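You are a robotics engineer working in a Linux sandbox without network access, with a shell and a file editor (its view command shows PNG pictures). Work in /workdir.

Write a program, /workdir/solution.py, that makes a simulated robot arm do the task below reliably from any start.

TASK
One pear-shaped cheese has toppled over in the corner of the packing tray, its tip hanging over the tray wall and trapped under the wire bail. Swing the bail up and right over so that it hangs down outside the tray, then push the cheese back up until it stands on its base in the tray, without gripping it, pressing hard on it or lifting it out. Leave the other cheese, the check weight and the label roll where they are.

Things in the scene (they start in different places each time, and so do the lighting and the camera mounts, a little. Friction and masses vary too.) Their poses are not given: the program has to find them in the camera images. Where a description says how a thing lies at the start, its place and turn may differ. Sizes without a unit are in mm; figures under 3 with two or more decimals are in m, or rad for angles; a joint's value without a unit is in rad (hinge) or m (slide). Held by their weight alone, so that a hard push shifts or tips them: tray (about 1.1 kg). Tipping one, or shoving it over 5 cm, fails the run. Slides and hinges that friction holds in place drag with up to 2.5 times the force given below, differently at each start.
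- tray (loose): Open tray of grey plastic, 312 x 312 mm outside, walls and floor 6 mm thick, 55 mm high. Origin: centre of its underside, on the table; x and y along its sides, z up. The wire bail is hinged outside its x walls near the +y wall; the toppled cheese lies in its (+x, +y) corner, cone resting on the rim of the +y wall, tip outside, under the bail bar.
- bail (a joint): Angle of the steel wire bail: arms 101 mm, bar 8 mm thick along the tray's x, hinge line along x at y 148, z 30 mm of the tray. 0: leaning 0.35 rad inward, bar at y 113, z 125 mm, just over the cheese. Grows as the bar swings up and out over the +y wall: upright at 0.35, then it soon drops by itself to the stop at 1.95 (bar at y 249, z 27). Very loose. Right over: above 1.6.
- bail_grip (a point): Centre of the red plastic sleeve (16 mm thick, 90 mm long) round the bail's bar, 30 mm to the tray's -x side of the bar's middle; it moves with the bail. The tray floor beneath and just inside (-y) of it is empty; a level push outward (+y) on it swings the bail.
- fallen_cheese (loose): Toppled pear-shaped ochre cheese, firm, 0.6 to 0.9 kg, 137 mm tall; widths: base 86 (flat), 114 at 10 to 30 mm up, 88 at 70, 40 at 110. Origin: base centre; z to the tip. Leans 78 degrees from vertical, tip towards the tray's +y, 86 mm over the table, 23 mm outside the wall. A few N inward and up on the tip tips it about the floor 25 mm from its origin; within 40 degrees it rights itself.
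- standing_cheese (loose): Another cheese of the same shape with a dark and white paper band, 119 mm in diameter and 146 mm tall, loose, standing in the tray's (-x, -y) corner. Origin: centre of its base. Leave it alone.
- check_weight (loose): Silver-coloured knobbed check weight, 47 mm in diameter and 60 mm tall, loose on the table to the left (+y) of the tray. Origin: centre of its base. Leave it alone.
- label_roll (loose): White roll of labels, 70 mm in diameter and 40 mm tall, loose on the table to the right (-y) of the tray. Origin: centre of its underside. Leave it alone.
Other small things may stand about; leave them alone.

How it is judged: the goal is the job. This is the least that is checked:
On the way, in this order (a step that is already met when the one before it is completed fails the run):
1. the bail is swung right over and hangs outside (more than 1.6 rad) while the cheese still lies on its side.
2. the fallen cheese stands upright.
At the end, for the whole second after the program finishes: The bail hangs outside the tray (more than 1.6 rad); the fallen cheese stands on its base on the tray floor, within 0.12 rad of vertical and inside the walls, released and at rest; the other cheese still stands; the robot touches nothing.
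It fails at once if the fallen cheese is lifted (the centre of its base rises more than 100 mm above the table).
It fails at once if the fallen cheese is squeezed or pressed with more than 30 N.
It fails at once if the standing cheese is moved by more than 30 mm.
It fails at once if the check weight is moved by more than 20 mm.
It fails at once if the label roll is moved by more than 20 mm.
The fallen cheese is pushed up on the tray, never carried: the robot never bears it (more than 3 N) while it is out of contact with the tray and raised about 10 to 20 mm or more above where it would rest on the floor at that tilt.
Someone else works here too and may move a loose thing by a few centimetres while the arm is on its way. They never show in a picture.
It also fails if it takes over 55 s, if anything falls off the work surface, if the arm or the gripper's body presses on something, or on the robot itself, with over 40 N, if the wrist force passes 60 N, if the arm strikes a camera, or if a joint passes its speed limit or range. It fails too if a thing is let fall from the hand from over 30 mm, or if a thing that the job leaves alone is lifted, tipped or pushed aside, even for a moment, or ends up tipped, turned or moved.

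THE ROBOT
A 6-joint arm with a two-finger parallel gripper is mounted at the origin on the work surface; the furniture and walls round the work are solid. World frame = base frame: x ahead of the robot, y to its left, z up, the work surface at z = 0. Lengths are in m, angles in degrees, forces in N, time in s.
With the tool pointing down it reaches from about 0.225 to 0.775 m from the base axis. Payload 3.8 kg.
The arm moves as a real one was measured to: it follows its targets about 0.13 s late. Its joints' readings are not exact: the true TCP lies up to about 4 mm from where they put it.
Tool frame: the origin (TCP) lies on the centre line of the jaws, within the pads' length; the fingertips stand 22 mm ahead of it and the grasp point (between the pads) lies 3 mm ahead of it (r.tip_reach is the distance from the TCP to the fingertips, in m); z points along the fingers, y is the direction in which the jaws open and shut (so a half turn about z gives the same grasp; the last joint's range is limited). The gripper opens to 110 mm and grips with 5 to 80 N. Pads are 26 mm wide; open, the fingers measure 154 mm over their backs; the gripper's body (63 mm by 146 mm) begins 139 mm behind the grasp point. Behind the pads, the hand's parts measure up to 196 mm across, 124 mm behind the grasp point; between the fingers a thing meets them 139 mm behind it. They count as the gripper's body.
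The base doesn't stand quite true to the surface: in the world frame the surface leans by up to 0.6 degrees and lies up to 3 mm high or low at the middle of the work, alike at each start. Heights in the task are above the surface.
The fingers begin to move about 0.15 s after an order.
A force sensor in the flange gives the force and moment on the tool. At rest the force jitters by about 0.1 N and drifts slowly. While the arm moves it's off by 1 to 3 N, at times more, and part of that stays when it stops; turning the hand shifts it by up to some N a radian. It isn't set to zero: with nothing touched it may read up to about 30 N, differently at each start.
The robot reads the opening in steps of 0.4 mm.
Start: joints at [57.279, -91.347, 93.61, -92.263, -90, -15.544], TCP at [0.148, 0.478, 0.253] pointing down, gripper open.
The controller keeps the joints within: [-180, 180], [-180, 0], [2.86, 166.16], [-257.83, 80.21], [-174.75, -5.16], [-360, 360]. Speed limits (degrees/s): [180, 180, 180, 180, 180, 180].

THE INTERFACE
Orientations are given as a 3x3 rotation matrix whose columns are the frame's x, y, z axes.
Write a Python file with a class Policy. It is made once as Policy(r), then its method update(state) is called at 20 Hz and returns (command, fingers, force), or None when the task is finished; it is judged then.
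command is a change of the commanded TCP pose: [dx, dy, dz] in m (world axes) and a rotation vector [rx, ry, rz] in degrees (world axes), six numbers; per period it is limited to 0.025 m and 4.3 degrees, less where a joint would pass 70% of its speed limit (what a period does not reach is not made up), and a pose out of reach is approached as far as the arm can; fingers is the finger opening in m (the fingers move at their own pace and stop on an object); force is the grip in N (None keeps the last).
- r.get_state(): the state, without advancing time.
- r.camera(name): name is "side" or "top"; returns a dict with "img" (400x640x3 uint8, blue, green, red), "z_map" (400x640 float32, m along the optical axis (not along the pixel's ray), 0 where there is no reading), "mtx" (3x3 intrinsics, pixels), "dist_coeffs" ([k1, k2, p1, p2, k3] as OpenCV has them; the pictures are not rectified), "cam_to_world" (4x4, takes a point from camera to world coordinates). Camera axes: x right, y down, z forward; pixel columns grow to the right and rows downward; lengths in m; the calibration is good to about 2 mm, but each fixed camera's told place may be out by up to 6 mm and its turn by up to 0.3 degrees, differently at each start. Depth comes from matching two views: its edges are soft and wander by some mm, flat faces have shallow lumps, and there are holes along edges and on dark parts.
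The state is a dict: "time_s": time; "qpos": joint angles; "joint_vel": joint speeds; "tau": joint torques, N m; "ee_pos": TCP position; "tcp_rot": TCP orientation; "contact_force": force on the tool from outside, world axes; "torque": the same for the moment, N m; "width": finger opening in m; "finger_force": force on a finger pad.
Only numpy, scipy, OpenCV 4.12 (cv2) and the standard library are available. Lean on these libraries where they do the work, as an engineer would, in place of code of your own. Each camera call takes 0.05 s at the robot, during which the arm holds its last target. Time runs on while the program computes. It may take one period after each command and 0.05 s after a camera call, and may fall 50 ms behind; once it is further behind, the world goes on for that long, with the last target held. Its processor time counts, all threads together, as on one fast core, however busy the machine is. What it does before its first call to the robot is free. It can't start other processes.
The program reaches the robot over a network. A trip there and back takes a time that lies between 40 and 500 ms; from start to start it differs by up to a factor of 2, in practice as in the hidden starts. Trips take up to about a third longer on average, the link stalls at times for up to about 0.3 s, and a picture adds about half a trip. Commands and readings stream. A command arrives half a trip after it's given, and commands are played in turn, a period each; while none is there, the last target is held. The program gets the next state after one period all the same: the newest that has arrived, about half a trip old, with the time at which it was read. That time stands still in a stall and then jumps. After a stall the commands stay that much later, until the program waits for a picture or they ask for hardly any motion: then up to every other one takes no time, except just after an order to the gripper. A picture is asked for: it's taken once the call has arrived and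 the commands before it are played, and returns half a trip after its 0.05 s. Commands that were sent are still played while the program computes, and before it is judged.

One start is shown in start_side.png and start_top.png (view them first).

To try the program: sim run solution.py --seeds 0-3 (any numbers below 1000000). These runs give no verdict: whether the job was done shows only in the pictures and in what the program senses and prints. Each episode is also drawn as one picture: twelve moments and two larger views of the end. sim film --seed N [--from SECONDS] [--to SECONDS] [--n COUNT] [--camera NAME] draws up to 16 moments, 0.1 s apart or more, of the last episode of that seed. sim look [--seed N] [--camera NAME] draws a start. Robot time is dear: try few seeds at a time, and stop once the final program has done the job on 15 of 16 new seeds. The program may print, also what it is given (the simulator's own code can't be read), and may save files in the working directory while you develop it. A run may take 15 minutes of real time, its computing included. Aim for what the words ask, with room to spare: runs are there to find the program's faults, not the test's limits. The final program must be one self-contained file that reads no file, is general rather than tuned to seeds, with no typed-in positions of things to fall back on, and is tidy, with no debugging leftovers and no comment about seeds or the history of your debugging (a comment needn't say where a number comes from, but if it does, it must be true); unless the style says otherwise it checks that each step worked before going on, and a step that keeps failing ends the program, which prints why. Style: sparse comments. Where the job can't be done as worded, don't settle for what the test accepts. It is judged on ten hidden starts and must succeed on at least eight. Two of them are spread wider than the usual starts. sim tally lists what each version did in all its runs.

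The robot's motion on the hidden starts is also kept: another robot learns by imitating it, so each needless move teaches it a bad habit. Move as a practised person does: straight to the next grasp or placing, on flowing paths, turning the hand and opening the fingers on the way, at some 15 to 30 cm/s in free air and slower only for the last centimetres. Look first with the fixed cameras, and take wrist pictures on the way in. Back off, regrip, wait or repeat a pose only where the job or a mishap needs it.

View /workdir/start_side.png

View /workdir/start_top.png

```bash
cd /workdir; ls -la; sim --help; sim run --help; sim look --help; sim film --help; nproc; python3 -c "import matplotlib; print(1)"
```

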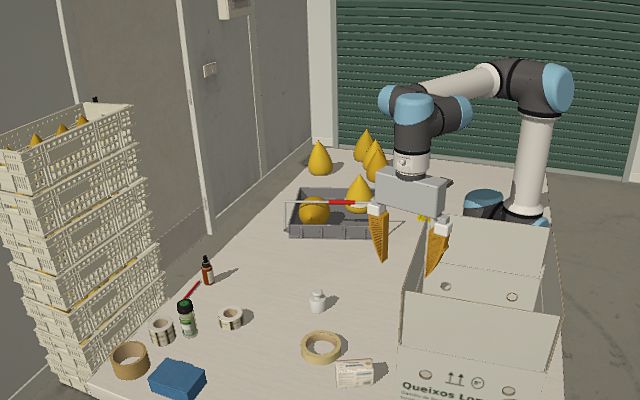

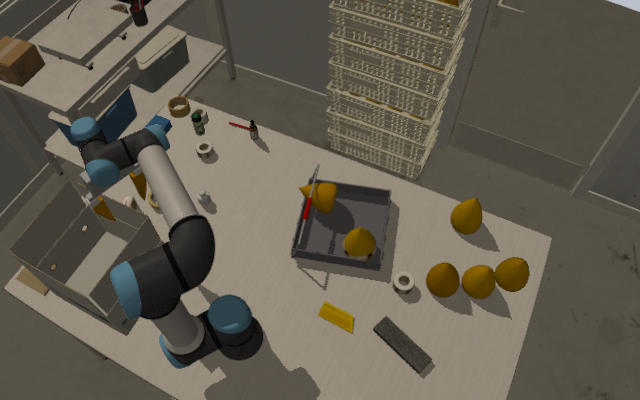

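```text
total 752
drwxr-xr-x  3 agent agent   4096 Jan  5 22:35 .
drwxr-xr-x 23 root  root    4096 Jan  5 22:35 ..
drwxr-xr-x  2 agent agent   4096 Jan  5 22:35 pics
-rw-r--r--  1 agent agent 391138 Jan  1  1970 start_side.png
-rw-r--r--  1 agent agent 360450 Jan  1  1970 start_top.png
usage: sim [-h] {run,look,film,tally} ...

positional arguments:
  {run,look,film,tally}

options:
  -h, --help            show this help message and exit
usage: sim run [-h] [--seeds SEEDS] [--film] program

positional arguments:
  program

options:
  -h, --help     show this help message and exit
  --seeds SEEDS
  --film
usage: sim look [-h] [--seed SEED] [--camera CAMERA]

options:
  -h, --help       show this help message and exit
  --seed SEED
  --camera CAMERA
usage: sim film [-h] [--seed SEED] [--from START] [--to STOP] [--n N]
                [--camera CAMERA]

options:
  -h, --help       show this help message and exit
  --seed SEED
  --from START
  --to STOP
  --n N
  --camera CAMERA
4
Traceback (most recent call last):
  File "<string>", line 1, in <module>
    import matplotlib; print(1)
    ^^^^^^^^^^^^^^^^^
ModuleNotFoundError: No module named 'matplotlib'
```

```bash
cd /workdir; mkdir -p data; cat > cap.py <<'E'
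import pickle,time,numpy as np
class Policy:
    def __init__(s,r):
        s.r=r
    def update(s,st):
        d={'st':st,'tip':s.r.tip_reach}
        t=[st['time_s']]
        for k in ('top','side','top','side'):
            d[k+('2' if k in d else '')]=s.r.camera(k); t.append(s.r.get_state()['time_s'])
        n='data/c%d.pkl'%int(d['top']['img'].sum()%100000)
        pickle.dump(d,open('/workdir/'+n,'wb'))
        print(n,t,st,s.r.tip_reach,[a for a in dir(s.r) if a[0]!='_'])
        return None
E
time sim run cap.py --seeds 0-5; ls data pics
```

```text
seed 0: ran (1.93 s)
  peaks (forces smoothed over 0.04 s; joint_speed as a share of its limit): {'wrist_N': 0.03, 'joint_speed': 0.0}
  printed:
    data/c44954.pkl [0.0, 0.1167, 0.2667, 0.45, 0.6083] {'time_s': 0.0, 'qpos': array([ 57.2783616 , -91.34711964,  93.61121967, -92.26293538,
           -90.00021046, -15.54617845]), 'joint_vel': array([ 0.01981939, -0.02372634, -0.01741645, -0.05008536, -0.02883736,
            0.01996477]), 'tau': array([-2.09062469e-02, -2.32359751e+01, -2.45730891e+01, -2.88295766e+00,
            4.71190967e-03,  2.10825951e-02]), 'ee_pos': array([0.14765053, 0.47768818, 0.25309426]), 'tcp_rot': array([[-2.95298873e-01, -9.55404928e-01, -7.89752134e-06],
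           [-9.55404927e-01,  2.95298873e-01, -1.90866493e-05],
           [ 2.05676080e-05,  1.90906477e-06, -1.00000000e+00]]), 'contact_force': array([ 3.14801393,  5.29250052, -8.8165858 ]), 'torque': array([ 0.22513165, -0.03745537,  0.05845301]), 'finger_force': 0.0, 'width': 0.110366} 0.022 ['PlanningError', 'camera', 'get_state', 'tip_reach']
seed 1: ran (1.93 s)
  peaks (forces smoothed over 0.04 s; joint_speed as a share of its limit): {'wrist_N': 0.03, 'joint_speed': 0.0}
  printed:
    data/c14197.pkl [0.0, 0.1167, 0.2917, 0.4417, 0.5917] {'time_s': 0.0, 'qpos': array([ 57.27904915, -91.34643209,  93.60984457, -92.26362293,
           -90.00021046, -15.5441158 ]), 'joint_vel': array([-0.0206582 ,  0.00480754, -0.00878328, -0.02816019,  0.08379915,
            0.0710382 ]), 'tau': array([-9.48058892e-03, -2.33050660e+01, -2.45470118e+01, -2.87513304e+00,
            6.29345199e-02,  4.90723323e-02]), 'ee_pos': array([0.1476518 , 0.47770084, 0.25310148]), 'tcp_rot': array([[-2.95321802e-01, -9.55397840e-01,  5.07585951e-06],
           [-9.55397840e-01,  2.95321803e-01,  1.10477222e-06],
           [-2.55450898e-06, -4.52320189e-06, -1.00000000e+00]]), 'contact_force': array([ 0.57872943, -5.58592617, -2.28805725]), 'torque': array([ 0.00842663, -0.02034847,  0.06092232]), 'finger_force': 0.0, 'width': 0.110366} 0.022 ['PlanningError', 'camera', 'get_state', 'tip_reach']
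seed 2: ran (1.9 s)
  peaks (forces smoothed over 0.04 s; joint_speed as a share of its limit): {'wrist_N': 0.03, 'joint_speed': 0.0}
  printed:
    data/c81417.pkl [0.0, 0.1167, 0.275, 0.4167, 0.5667] {'time_s': 0.0, 'qpos': array([ 57.27973669, -91.34643209,  93.61053212, -92.26293538,
           -90.00089801, -15.54342825]), 'joint_vel': array([-0.02795759, -0.0317381 ,  0.07842358, -0.00460489,  0.05543677,
           -0.02307553]), 'tau': array([-2.07169690e-02, -2.33515097e+01, -2.45751482e+01, -2.88400802e+00,
            9.49276704e-03, -3.79459806e-02]), 'ee_pos': array([0.14764505, 0.47769394, 0.25309438]), 'tcp_rot': array([[-2.95321802e-01, -9.55397840e-01,  2.19877275e-06],
           [-9.55397840e-01,  2.95321802e-01, -2.55732936e-05],
           [ 2.37833240e-05, -9.65305390e-06, -1.00000000e+00]]), 'contact_force': array([-0.2421455 , -1.68425519, -7.70997882]), 'torque': array([-0.03038582, -0.11041536,  0.02580742]), 'finger_force': 0.0, 'width': 0.110366} 0.022 ['PlanningError', 'camera', 'get_state', 'tip_reach']
seed 3: ran (1.97 s)
  peaks (forces smoothed over 0.04 s; joint_speed as a share of its limit): {'wrist_N': 0.03, 'joint_speed': 0.0}
  printed:
    data/c91390.pkl [0.0, 0.1333, 0.2917, 0.4583, 0.6333] {'time_s': 0.0, 'qpos': array([ 57.27904915, -91.34643209,  93.60984457, -92.26362293,
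           -89.99883536, -15.5441158 ]), 'joint_vel': array([-0.03759724,  0.02373512,  0.04760675,  0.00704689,  0.00840589,
           -0.00932971]), 'tau': array([-6.48153593e-02, -2.34295396e+01, -2.45870181e+01, -2.82489688e+00,
            3.43558320e-02, -7.54859096e-03]), 'ee_pos': array([0.14764535, 0.47770499, 0.25310148]), 'tcp_rot': array([[-2.95321803e-01, -9.55397840e-01, -1.51156568e-05],
           [-9.55397840e-01,  2.95321802e-01,  1.40779240e-05],
           [-8.98603520e-06,  1.85989838e-05, -1.00000000e+00]]), 'contact_force': array([2.66239645, 0.3517876 , 0.95666302]), 'torque': array([-0.006487  , -0.02960611,  0.02089834]), 'finger_force': 0.0, 'width': 0.110366} 0.022 ['PlanningError', 'camera', 'get_state', 'tip_reach']
seed 4: ran (1.84 s)
  peaks (forces smoothed over 0.04 s; joint_speed as a share of its limit): {'wrist_N': 0.03, 'joint_speed': 0.0}
  printed:
    data/c4689.pkl [0.0, 0.1, 0.2417, 0.3667, 0.5167] {'time_s': 0.0, 'qpos': array([ 57.27904915, -91.34643209,  93.61053212, -92.26293538,
           -89.99952291, -15.5441158 ]), 'joint_vel': array([-0.01584833,  0.00834998,  0.02455177, -0.05185175, -0.00704702,
            0.03388838]), 'tau': array([ -0.02990562, -23.39239013, -24.58725414,  -2.86311382,
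            -0.03762708,  -0.02882503]), 'ee_pos': array([0.14764433, 0.47769631, 0.25309438]), 'tcp_rot': array([[-2.95321802e-01, -9.55397840e-01, -1.79930505e-05],
           [-9.55397840e-01,  2.95321803e-01, -1.26001682e-05],
           [ 1.73519136e-05,  1.34694172e-05, -1.00000000e+00]]), 'contact_force': array([-7.03719956, -0.91833094, -1.9391024 ]), 'torque': array([-0.04853825,  0.2046345 ,  0.08759209]), 'finger_force': 0.0, 'width': 0.110366} 0.022 ['PlanningError', 'camera', 'get_state', 'tip_reach']
seed 5: ran (1.77 s)
  peaks (forces smoothed over 0.04 s; joint_speed as a share of its limit): {'wrist_N': 0.03, 'joint_speed': 0.0}
  printed:
    data/c8868.pkl [0.0, 0.0917, 0.2083, 0.325, 0.4583] {'time_s': 0.0, 'qpos': array([ 57.27904915, -91.34711964,  93.60984457, -92.26431048,
           -89.99952291, -15.5454909 ]), 'joint_vel': array([ 0.0064544 ,  0.05626457,  0.01266407, -0.07796762,  0.03800946,
            0.01904444]), 'tau': array([-2.46939878e-02, -2.34889569e+01, -2.46400275e+01, -2.83882931e+00,
           -5.17683617e-02,  2.45369290e-02]), 'ee_pos': array([0.14765006, 0.47770523, 0.25310846]), 'tcp_rot': array([[-2.95298873e-01, -9.55404928e-01,  7.95325316e-06],
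           [-9.55404927e-01,  2.95298873e-01,  2.77828645e-05],
           [-2.88924723e-05,  6.05671299e-07, -1.00000000e+00]]), 'contact_force': array([ 0.89578357, -6.11031208, -1.30876437]), 'torque': array([-0.39939487, -0.00718026, -0.24622655]), 'finger_force': 0.0, 'width': 0.110366} 0.022 ['PlanningError', 'camera', 'get_state', 'tip_reach']
6 run
data:
c14197.pkl
c44954.pkl
c4689.pkl
c81417.pkl
c8868.pkl
c91390.pkl

pics:

real	0m12.783s
user	0m0.022s
sys	0m0.004s
```

```bash
cd /workdir; i=0; for n in 44954 14197 81417 91390 4689 8868; do mv data/c$n.pkl data/s$i.pkl; i=$((i+1)); done
cat > v.py <<'E'
import pickle,numpy as np,cv2
np.set_printoptions(precision=4,suppress=True)
rows=[]
for i in range(6):
    d=pickle.load(open(f'data/s{i}.pkl','rb'))
    row=[]
    for k in('top','side'):
        c=d[k]
        if i<2: print(c['mtx'],c['dist_coeffs'],c['cam_to_world'])
        T=np.linalg.inv(c['cam_to_world']); p=T@[.55,0.0,.05,1]; u=(c['mtx']@p[:3]/p[2]).astype(int)
        print(u)
        x,y=(335,220) if k=='top' else (335,210)
        sl=np.s_[y-65:y+65,x-80:x+80]
        z=c['z_map'][sl]; m=np.median(z)
        zc=cv2.applyColorMap(np.clip((z-m)/.4*255+128,0,255).astype('u1'),cv2.COLORMAP_TURBO); zc[z==0]=0
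        row+=[c['img'][sl],zc]
    rows.append(cv2.resize(np.hstack(row),None,fx=3,fy=3,interpolation=cv2.INTER_NEAREST))
cv2.imwrite('a.png',np.vstack(rows[:3]));cv2.imwrite('b.png',np.vstack(rows[3:]))
E
python3 v.py
```

View /workdir/a.png

View /workdir/b.png

```text
[[491.3342   0.     322.1158]
 [  0.     491.3342 204.874 ]
 [  0.       0.       1.    ]] [-0.1338  0.      0.      0.      0.    ] [[ 0.4699 -0.7356  0.4879 -0.3033]
 [-0.8827 -0.3944  0.2555 -0.4501]
 [ 0.0045 -0.5507 -0.8347  1.5351]
 [ 0.      0.      0.      1.    ]]
[321 208   1]
[[483.6247   0.     327.8273]
 [  0.     483.6247 203.2795]
 [  0.       0.       1.    ]] [-0.1508  0.      0.      0.      0.    ] [[-0.9394 -0.145   0.3106 -0.0174]
 [-0.3427  0.4241 -0.8383  1.3978]
 [-0.0102 -0.8939 -0.4481  0.8622]
 [ 0.      0.      0.      1.    ]]
[314 217   1]
[[491.3342   0.     322.1158]
 [  0.     491.3342 204.874 ]
 [  0.       0.       1.    ]] [-0.1338  0.      0.      0.      0.    ] [[ 0.4586 -0.7525  0.4726 -0.3036]
 [-0.8886 -0.3808  0.2558 -0.4608]
 [-0.0125 -0.5373 -0.8433  1.5307]
 [ 0.      0.      0.      1.    ]]
[322 198   1]
[[483.6247   0.     327.8273]
 [  0.     483.6247 203.2795]
 [  0.       0.       1.    ]] [-0.1508  0.      0.      0.      0.    ] [[-0.9439 -0.1488  0.2949  0.0003]
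 [-0.3303  0.4362 -0.837   1.4029]
 [-0.0041 -0.8875 -0.4609  0.8853]
 [ 0.      0.      0.      1.    ]]
[313 216   1]
[321 204   1]
[324 217   1]
[321 203   1]
[319 215   1]
[314 205   1]
[319 221   1]
[319 206   1]
[318 213   1]
```

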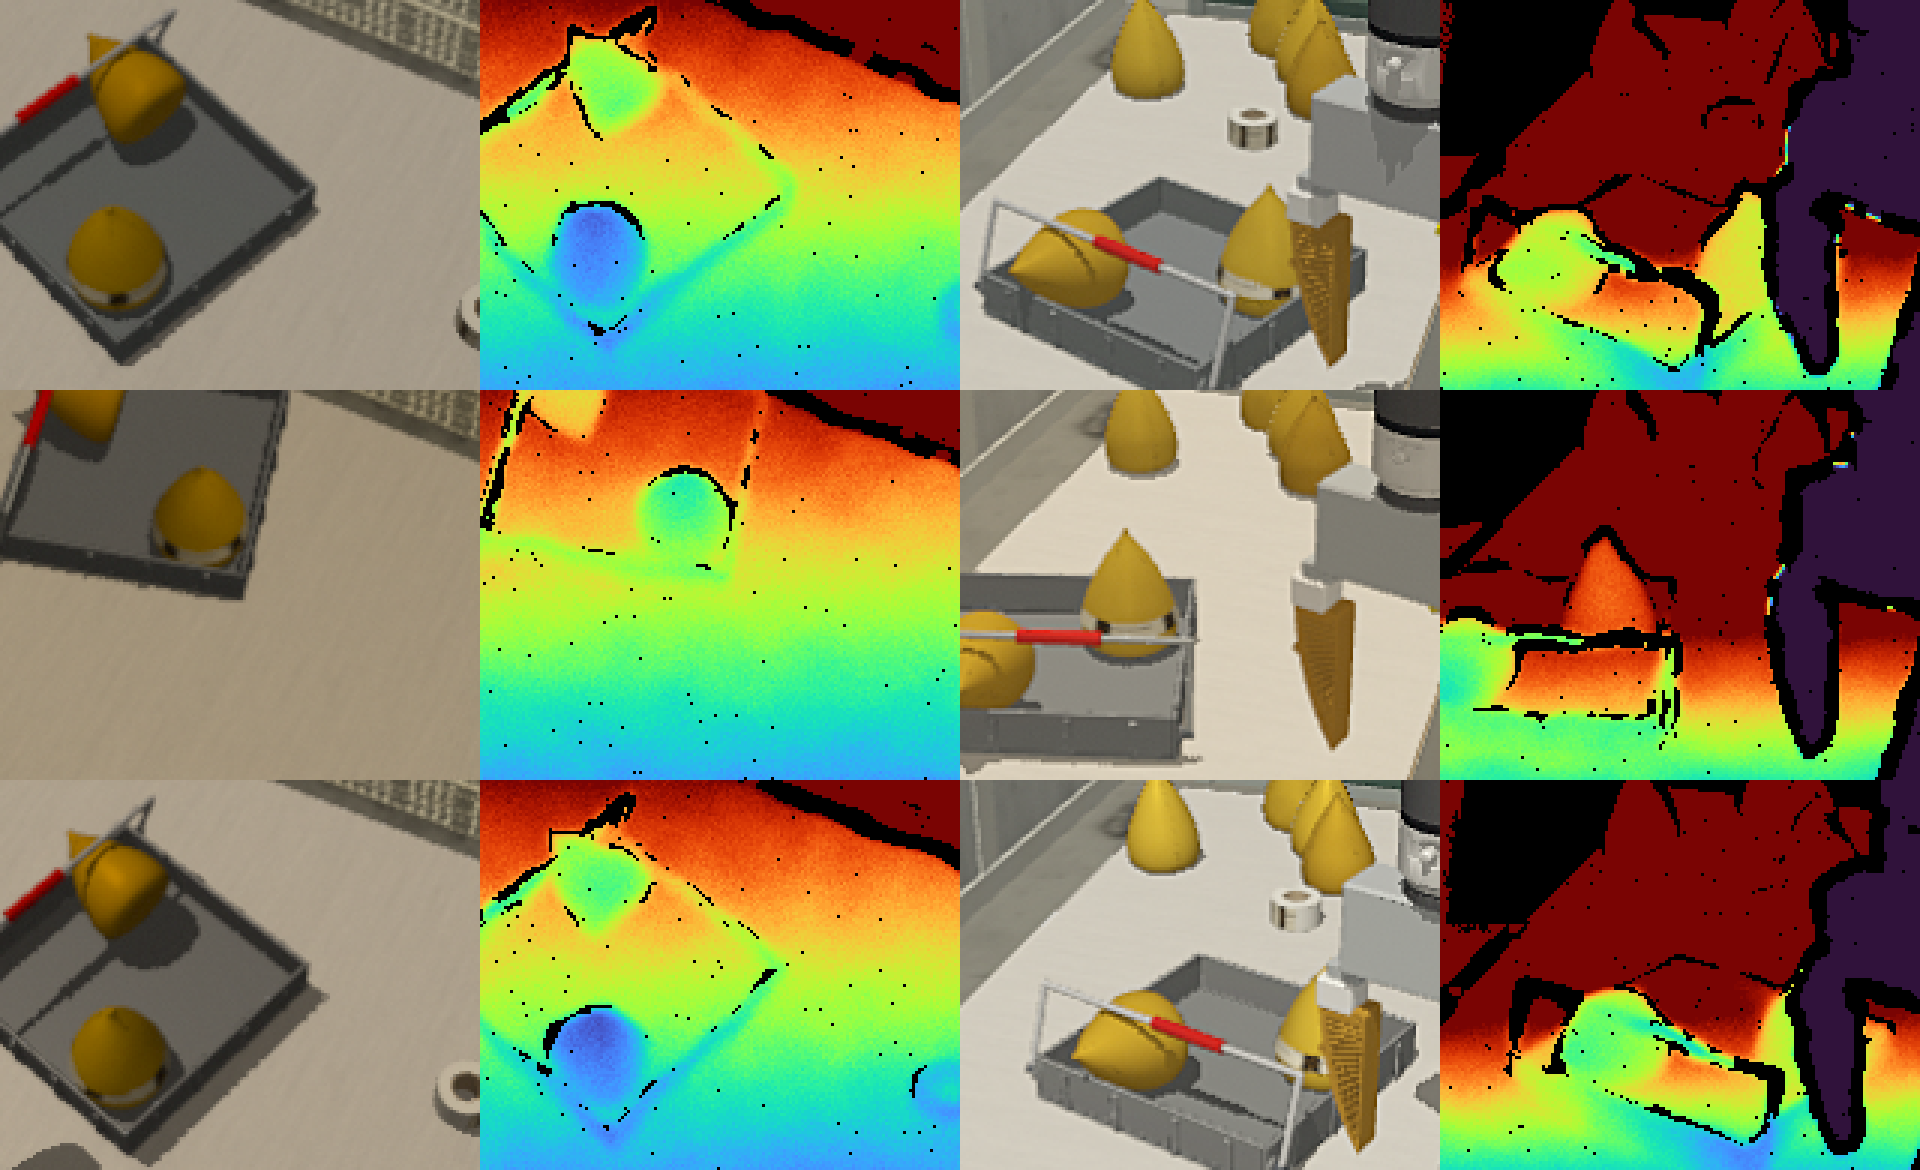

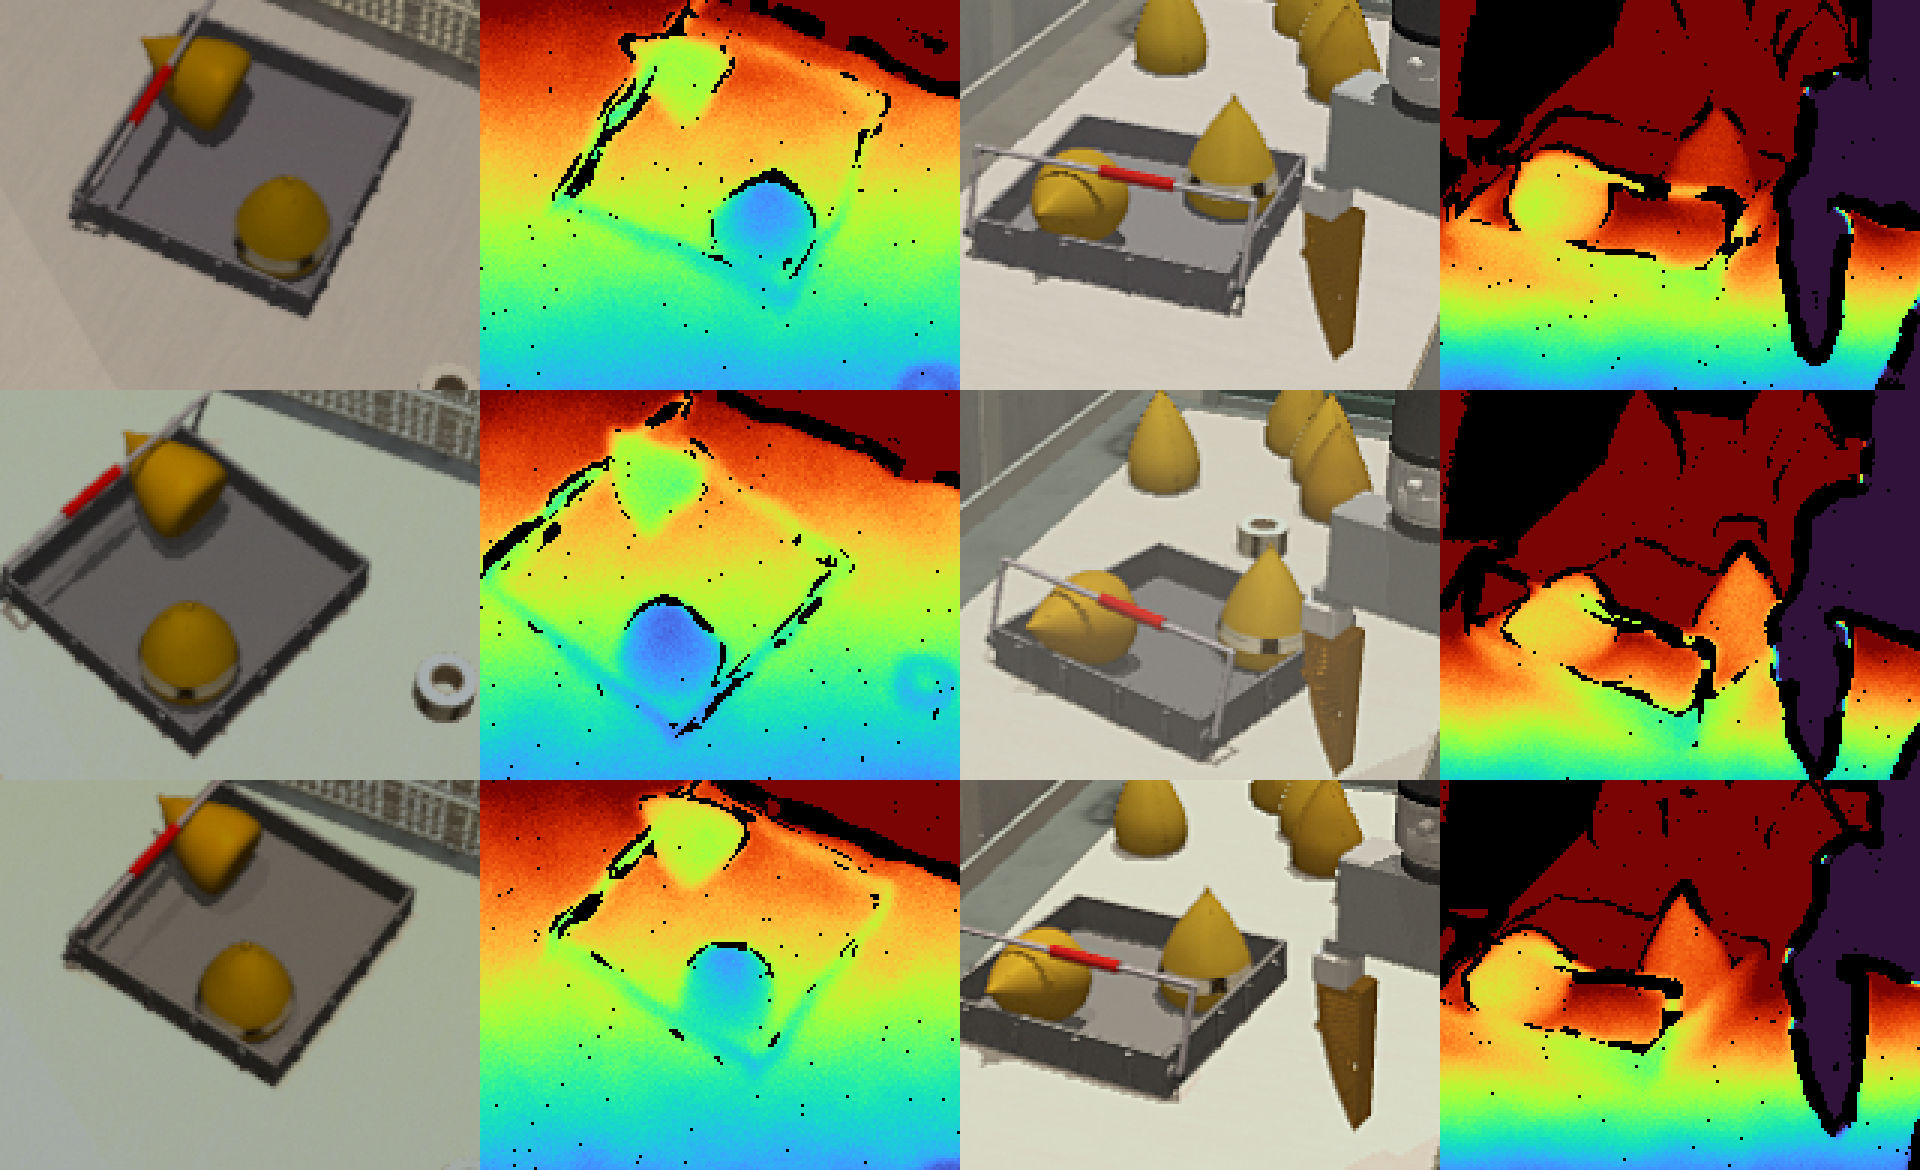

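```bash
cd /workdir; cat > cap2.py <<'E'
import pickle,numpy as np
from scipy.spatial.transform import Rotation as R
class Policy:
    def __init__(s,r):
        s.r=r; s.g=s.run()
    def update(s,st):
        s.st=st
        return next(s.g,None)
    def mv(s,d,rot,n):
        w=np.sin(np.linspace(0,np.pi,n+2)[1:-1])**2; w/=w.sum()
        for a in w: yield np.r_[d,rot]*a,0.0,10
        for _ in range(10): yield np.zeros(6),0.0,10
    def run(s):
        o=[]
        yield from s.mv([0.05,0,.2],[0,0,0],30)
        yield from s.mv([0,.2,0],[0,0,32],30)
        o.append((s.st,s.r.camera('side')))
        yield from s.mv([0,0,0],[0,0,-90],45)
        o.append((s.st,s.r.camera('side')))
        print(s.st)
        pickle.dump(o,open('/workdir/data/f.pkl','wb'))
E
sim run cap2.py --seeds 0 --film; ls pics; python3 -c "
import pickle,cv2,numpy as np
o=pickle.load(open('data/f.pkl','rb'));L=[]
for st,c in o:
    T=np.linalg.inv(c['cam_to_world']);p=T@np.r_[st['ee_pos'],1];u=(c['mtx']@p[:3]/p[2]);print(u,p[2]/483*1000);x,y=u[:2].astype(int)
    L.append(cv2.resize(c['img'][y-100:y+30,x-55:x+55],None,fx=7,fy=7,interpolation=cv2.INTER_CUBIC))
cv2.imwrite('a.png',np.hstack(L))"
```

View /workdir/a.png

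```text
seed 0: ran (8.4 s)
  peaks (forces smoothed over 0.04 s; joint_speed as a share of its limit): {'wrist_N': 1.54, 'joint_speed': 0.67}
  printed:
    {'time_s': 6.9, 'qpos': array([ 62.80969615, -47.47253271,   2.93789839, -45.80316288,
           -91.19792143,  48.97070275]), 'joint_vel': array([ 0.04098021, -0.00229191, -0.01560955, -0.09005426,  0.03037877,
           -0.00076048]), 'tau': array([-6.41943818e-02, -4.97035535e+01, -2.52704710e+01, -2.77018641e+00,
           -1.00889999e-01, -1.55642360e-02]), 'ee_pos': array([0.19225341, 0.65288229, 0.43249547]), 'tcp_rot': array([[-0.97077736, -0.23903572,  0.0212893 ],
           [-0.23917681,  0.97096647, -0.00431002],
           [-0.01964094, -0.00927598, -0.99976407]]), 'contact_force': array([ 9.15218117,  0.0630602 , -8.23296229]), 'torque': array([ 0.11556393, -0.26416291,  0.0914878 ]), 'finger_force': 0.0, 'width': 0.000397}
seed 0 drawn, picture: /workdir/pics/film_7_0.png
1 run
film_7_0.png
[361.29460556 222.95307279   1.        ] 1.8180759580854144
[362.2208665  223.96897141   1.        ] 1.826383340186034
```

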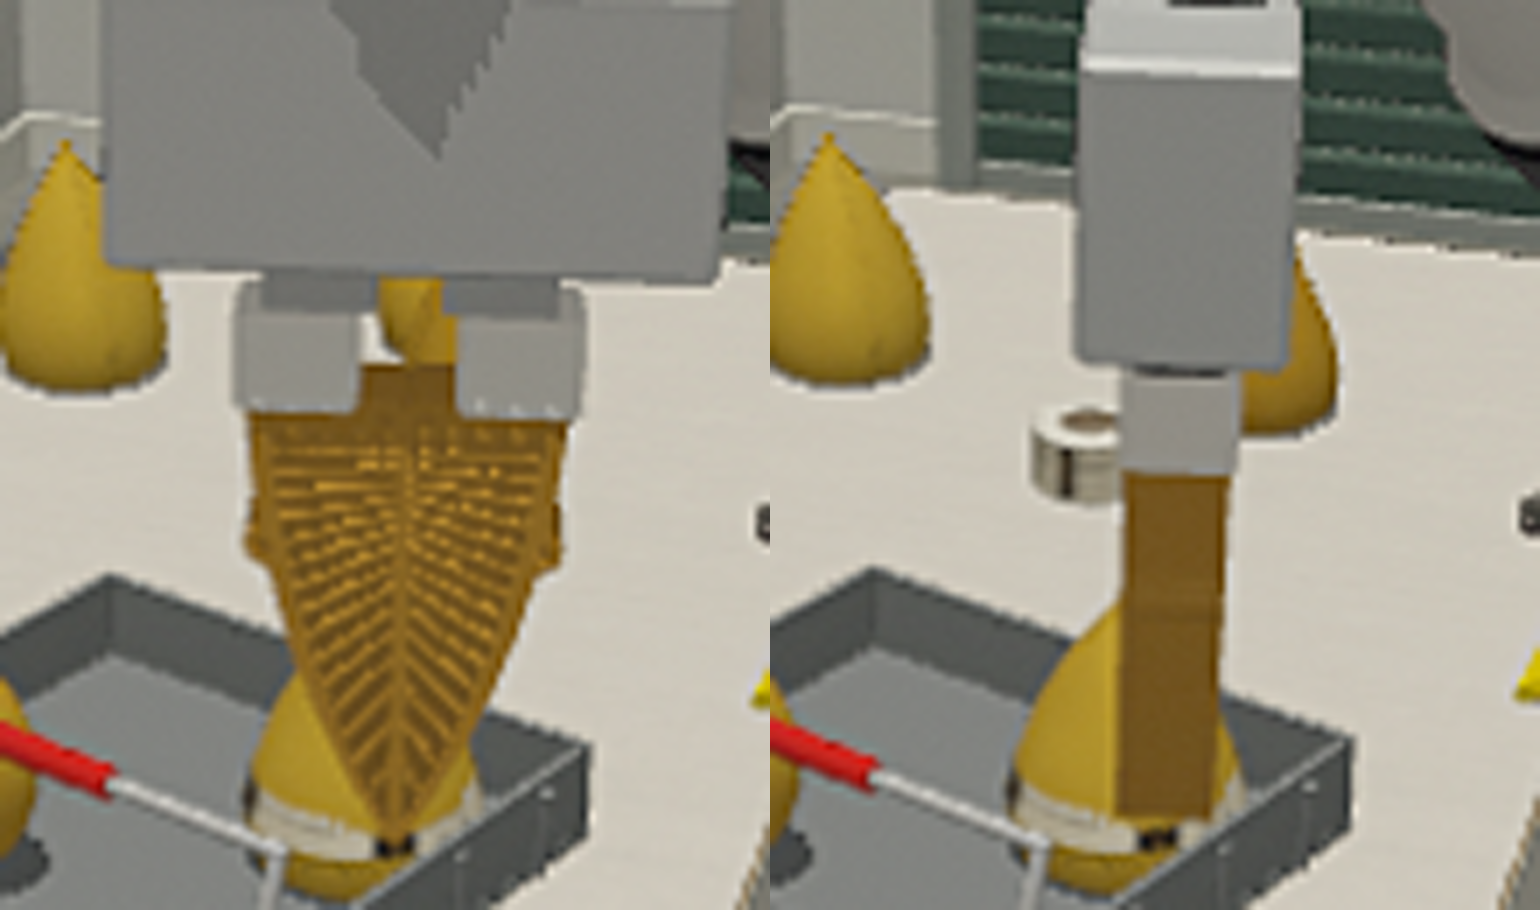

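View /workdir/pics/film_7_0.png

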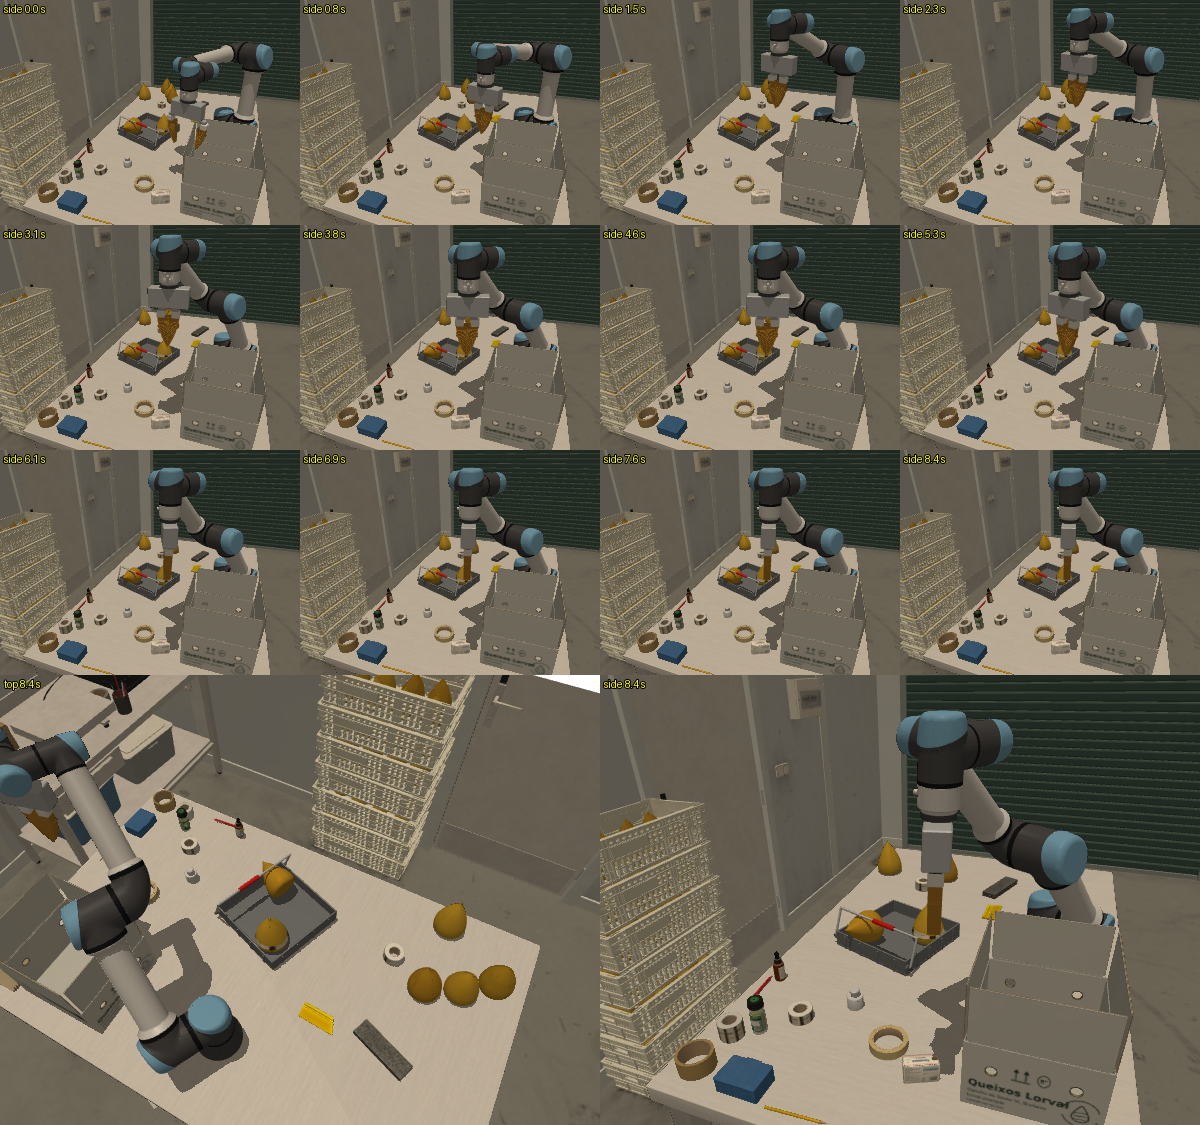

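```bash
cd /workdir; cat > v2.py <<'E'
import pickle,numpy as np,cv2
np.set_printoptions(precision=4,suppress=True,linewidth=150)
rows=[]
for i in range(6):
    d=pickle.load(open(f'data/s{i}.pkl','rb'));row=[]
    for k in('top','side'):
        c=d[k];T=c['cam_to_world']
        g=np.mgrid[:400,:640][::-1].transpose(1,2,0).astype('f4')
        n=cv2.undistortPoints(g.reshape(-1,1,2),c['mtx'],c['dist_coeffs']).reshape(400,640,2)
        P=(np.dstack([n,np.ones((400,640))])*c['z_map'][...,None])@T[:3,:3].T+T[:3,3]
        m=(abs(P[...,2])<.02)&(abs(P[...,0]-.5)<.35)&(abs(P[...,1])<.5)
        p=P[m]
        for th in(.02,.005,.004,.003):
            A=np.c_[p[:,0]-.6,p[:,1]-.1,np.ones(len(p))];w=np.linalg.lstsq(A,p[:,2],rcond=None)[0];r=p[:,2]-A@w;p=p[abs(r)<th]
        h=cv2.cvtColor(c['img'],cv2.COLOR_BGR2HSV)
        H,S,V=cv2.split(h)
        red=((H<7)|(H>172))&(S>140)&(V>45); och=(H>12)&(H<32)&(S>150)&(V>40)
        print(i,k,w,np.percentile(h[och],[5,50,95],axis=0).T.ravel(),np.median(h[red],0),np.median(h[m],0))
        o=c['img']//2;o[red]=(0,0,255);o[och]=(0,255,255)
        row.append(o[90:300,170:480])
    rows.append(np.hstack(row))
cv2.imwrite('a.png',cv2.resize(np.hstack([np.vstack(rows[:3]),np.vstack(rows[3:])]),None,fx=1.5,fy=1.5))
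E
python3 v2.py
```

View /workdir/a.png

```text
0 top [ 0.0004 -0.0027  0.0014] [ 19.  22.  23. 177. 255. 255.  71. 104. 178.] [  1. 228. 125.] [ 19.  42. 165.]
0 side [-0.0041 -0.003  -0.013 ] [ 19.  22.  23. 175. 195. 224. 108. 149. 187.] [  1. 214. 182.] [ 22.  22. 205.]
1 top [ 0.0005  0.0015 -0.001 ] [ 17.  21.  22. 154. 255. 255.  63.  93. 152.] [  1. 249. 135.] [ 19.  63. 161.]
1 side [-0.0025 -0.0049  0.003 ] [ 18.  21.  22. 169. 200. 227. 117. 148. 189.] [  2.  214.  186.5] [ 20.  36. 218.]
2 top [-0.0014  0.0001  0.0091] [ 19.  21.  23. 168. 255. 255.  63. 104. 178.] [  1. 233. 113.] [ 18.  48. 173.]
2 side [ 0.0019 -0.0002 -0.0066] [ 19.  22.  24. 174. 196. 221. 110. 173. 211.] [  1. 215. 192.] [ 22.  23. 210.]
3 top [-0.0029 -0.0064 -0.    ] [ 19.  21.  23. 177. 255. 255.  62. 100. 181.] [  1.  239.5 123. ] [ 17.  36. 166.]
3 side [-0.0032 -0.0074  0.0075] [ 18.  21.  23. 170. 197. 228.  97. 136. 181.] [  1. 218. 168.] [ 20.  23. 209.]
4 top [-0.0019 -0.0016 -0.0056] [ 19.  21.  27. 170. 255. 255.  59. 107. 168.] [  1.  232.  142.5] [ 43.  22. 173.]
4 side [-0.0033 -0.004  -0.0123] [ 18.  21.  23. 153. 176. 202. 111. 159. 195.] [  2.  185.  189.5] [ 25.  23. 211.]
5 top [ 0.001  -0.0053 -0.0058] [ 17.  21.  28. 158. 255. 255.  49. 101. 166.] [  1.  242.5 143.5] [ 42.  27. 171.]
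5 side [-0.0009 -0.0004 -0.0025] [ 17.  20.  22. 169. 206. 239.  82. 130. 189.] [  1. 224. 188.] [ 30.  24. 217.]
```

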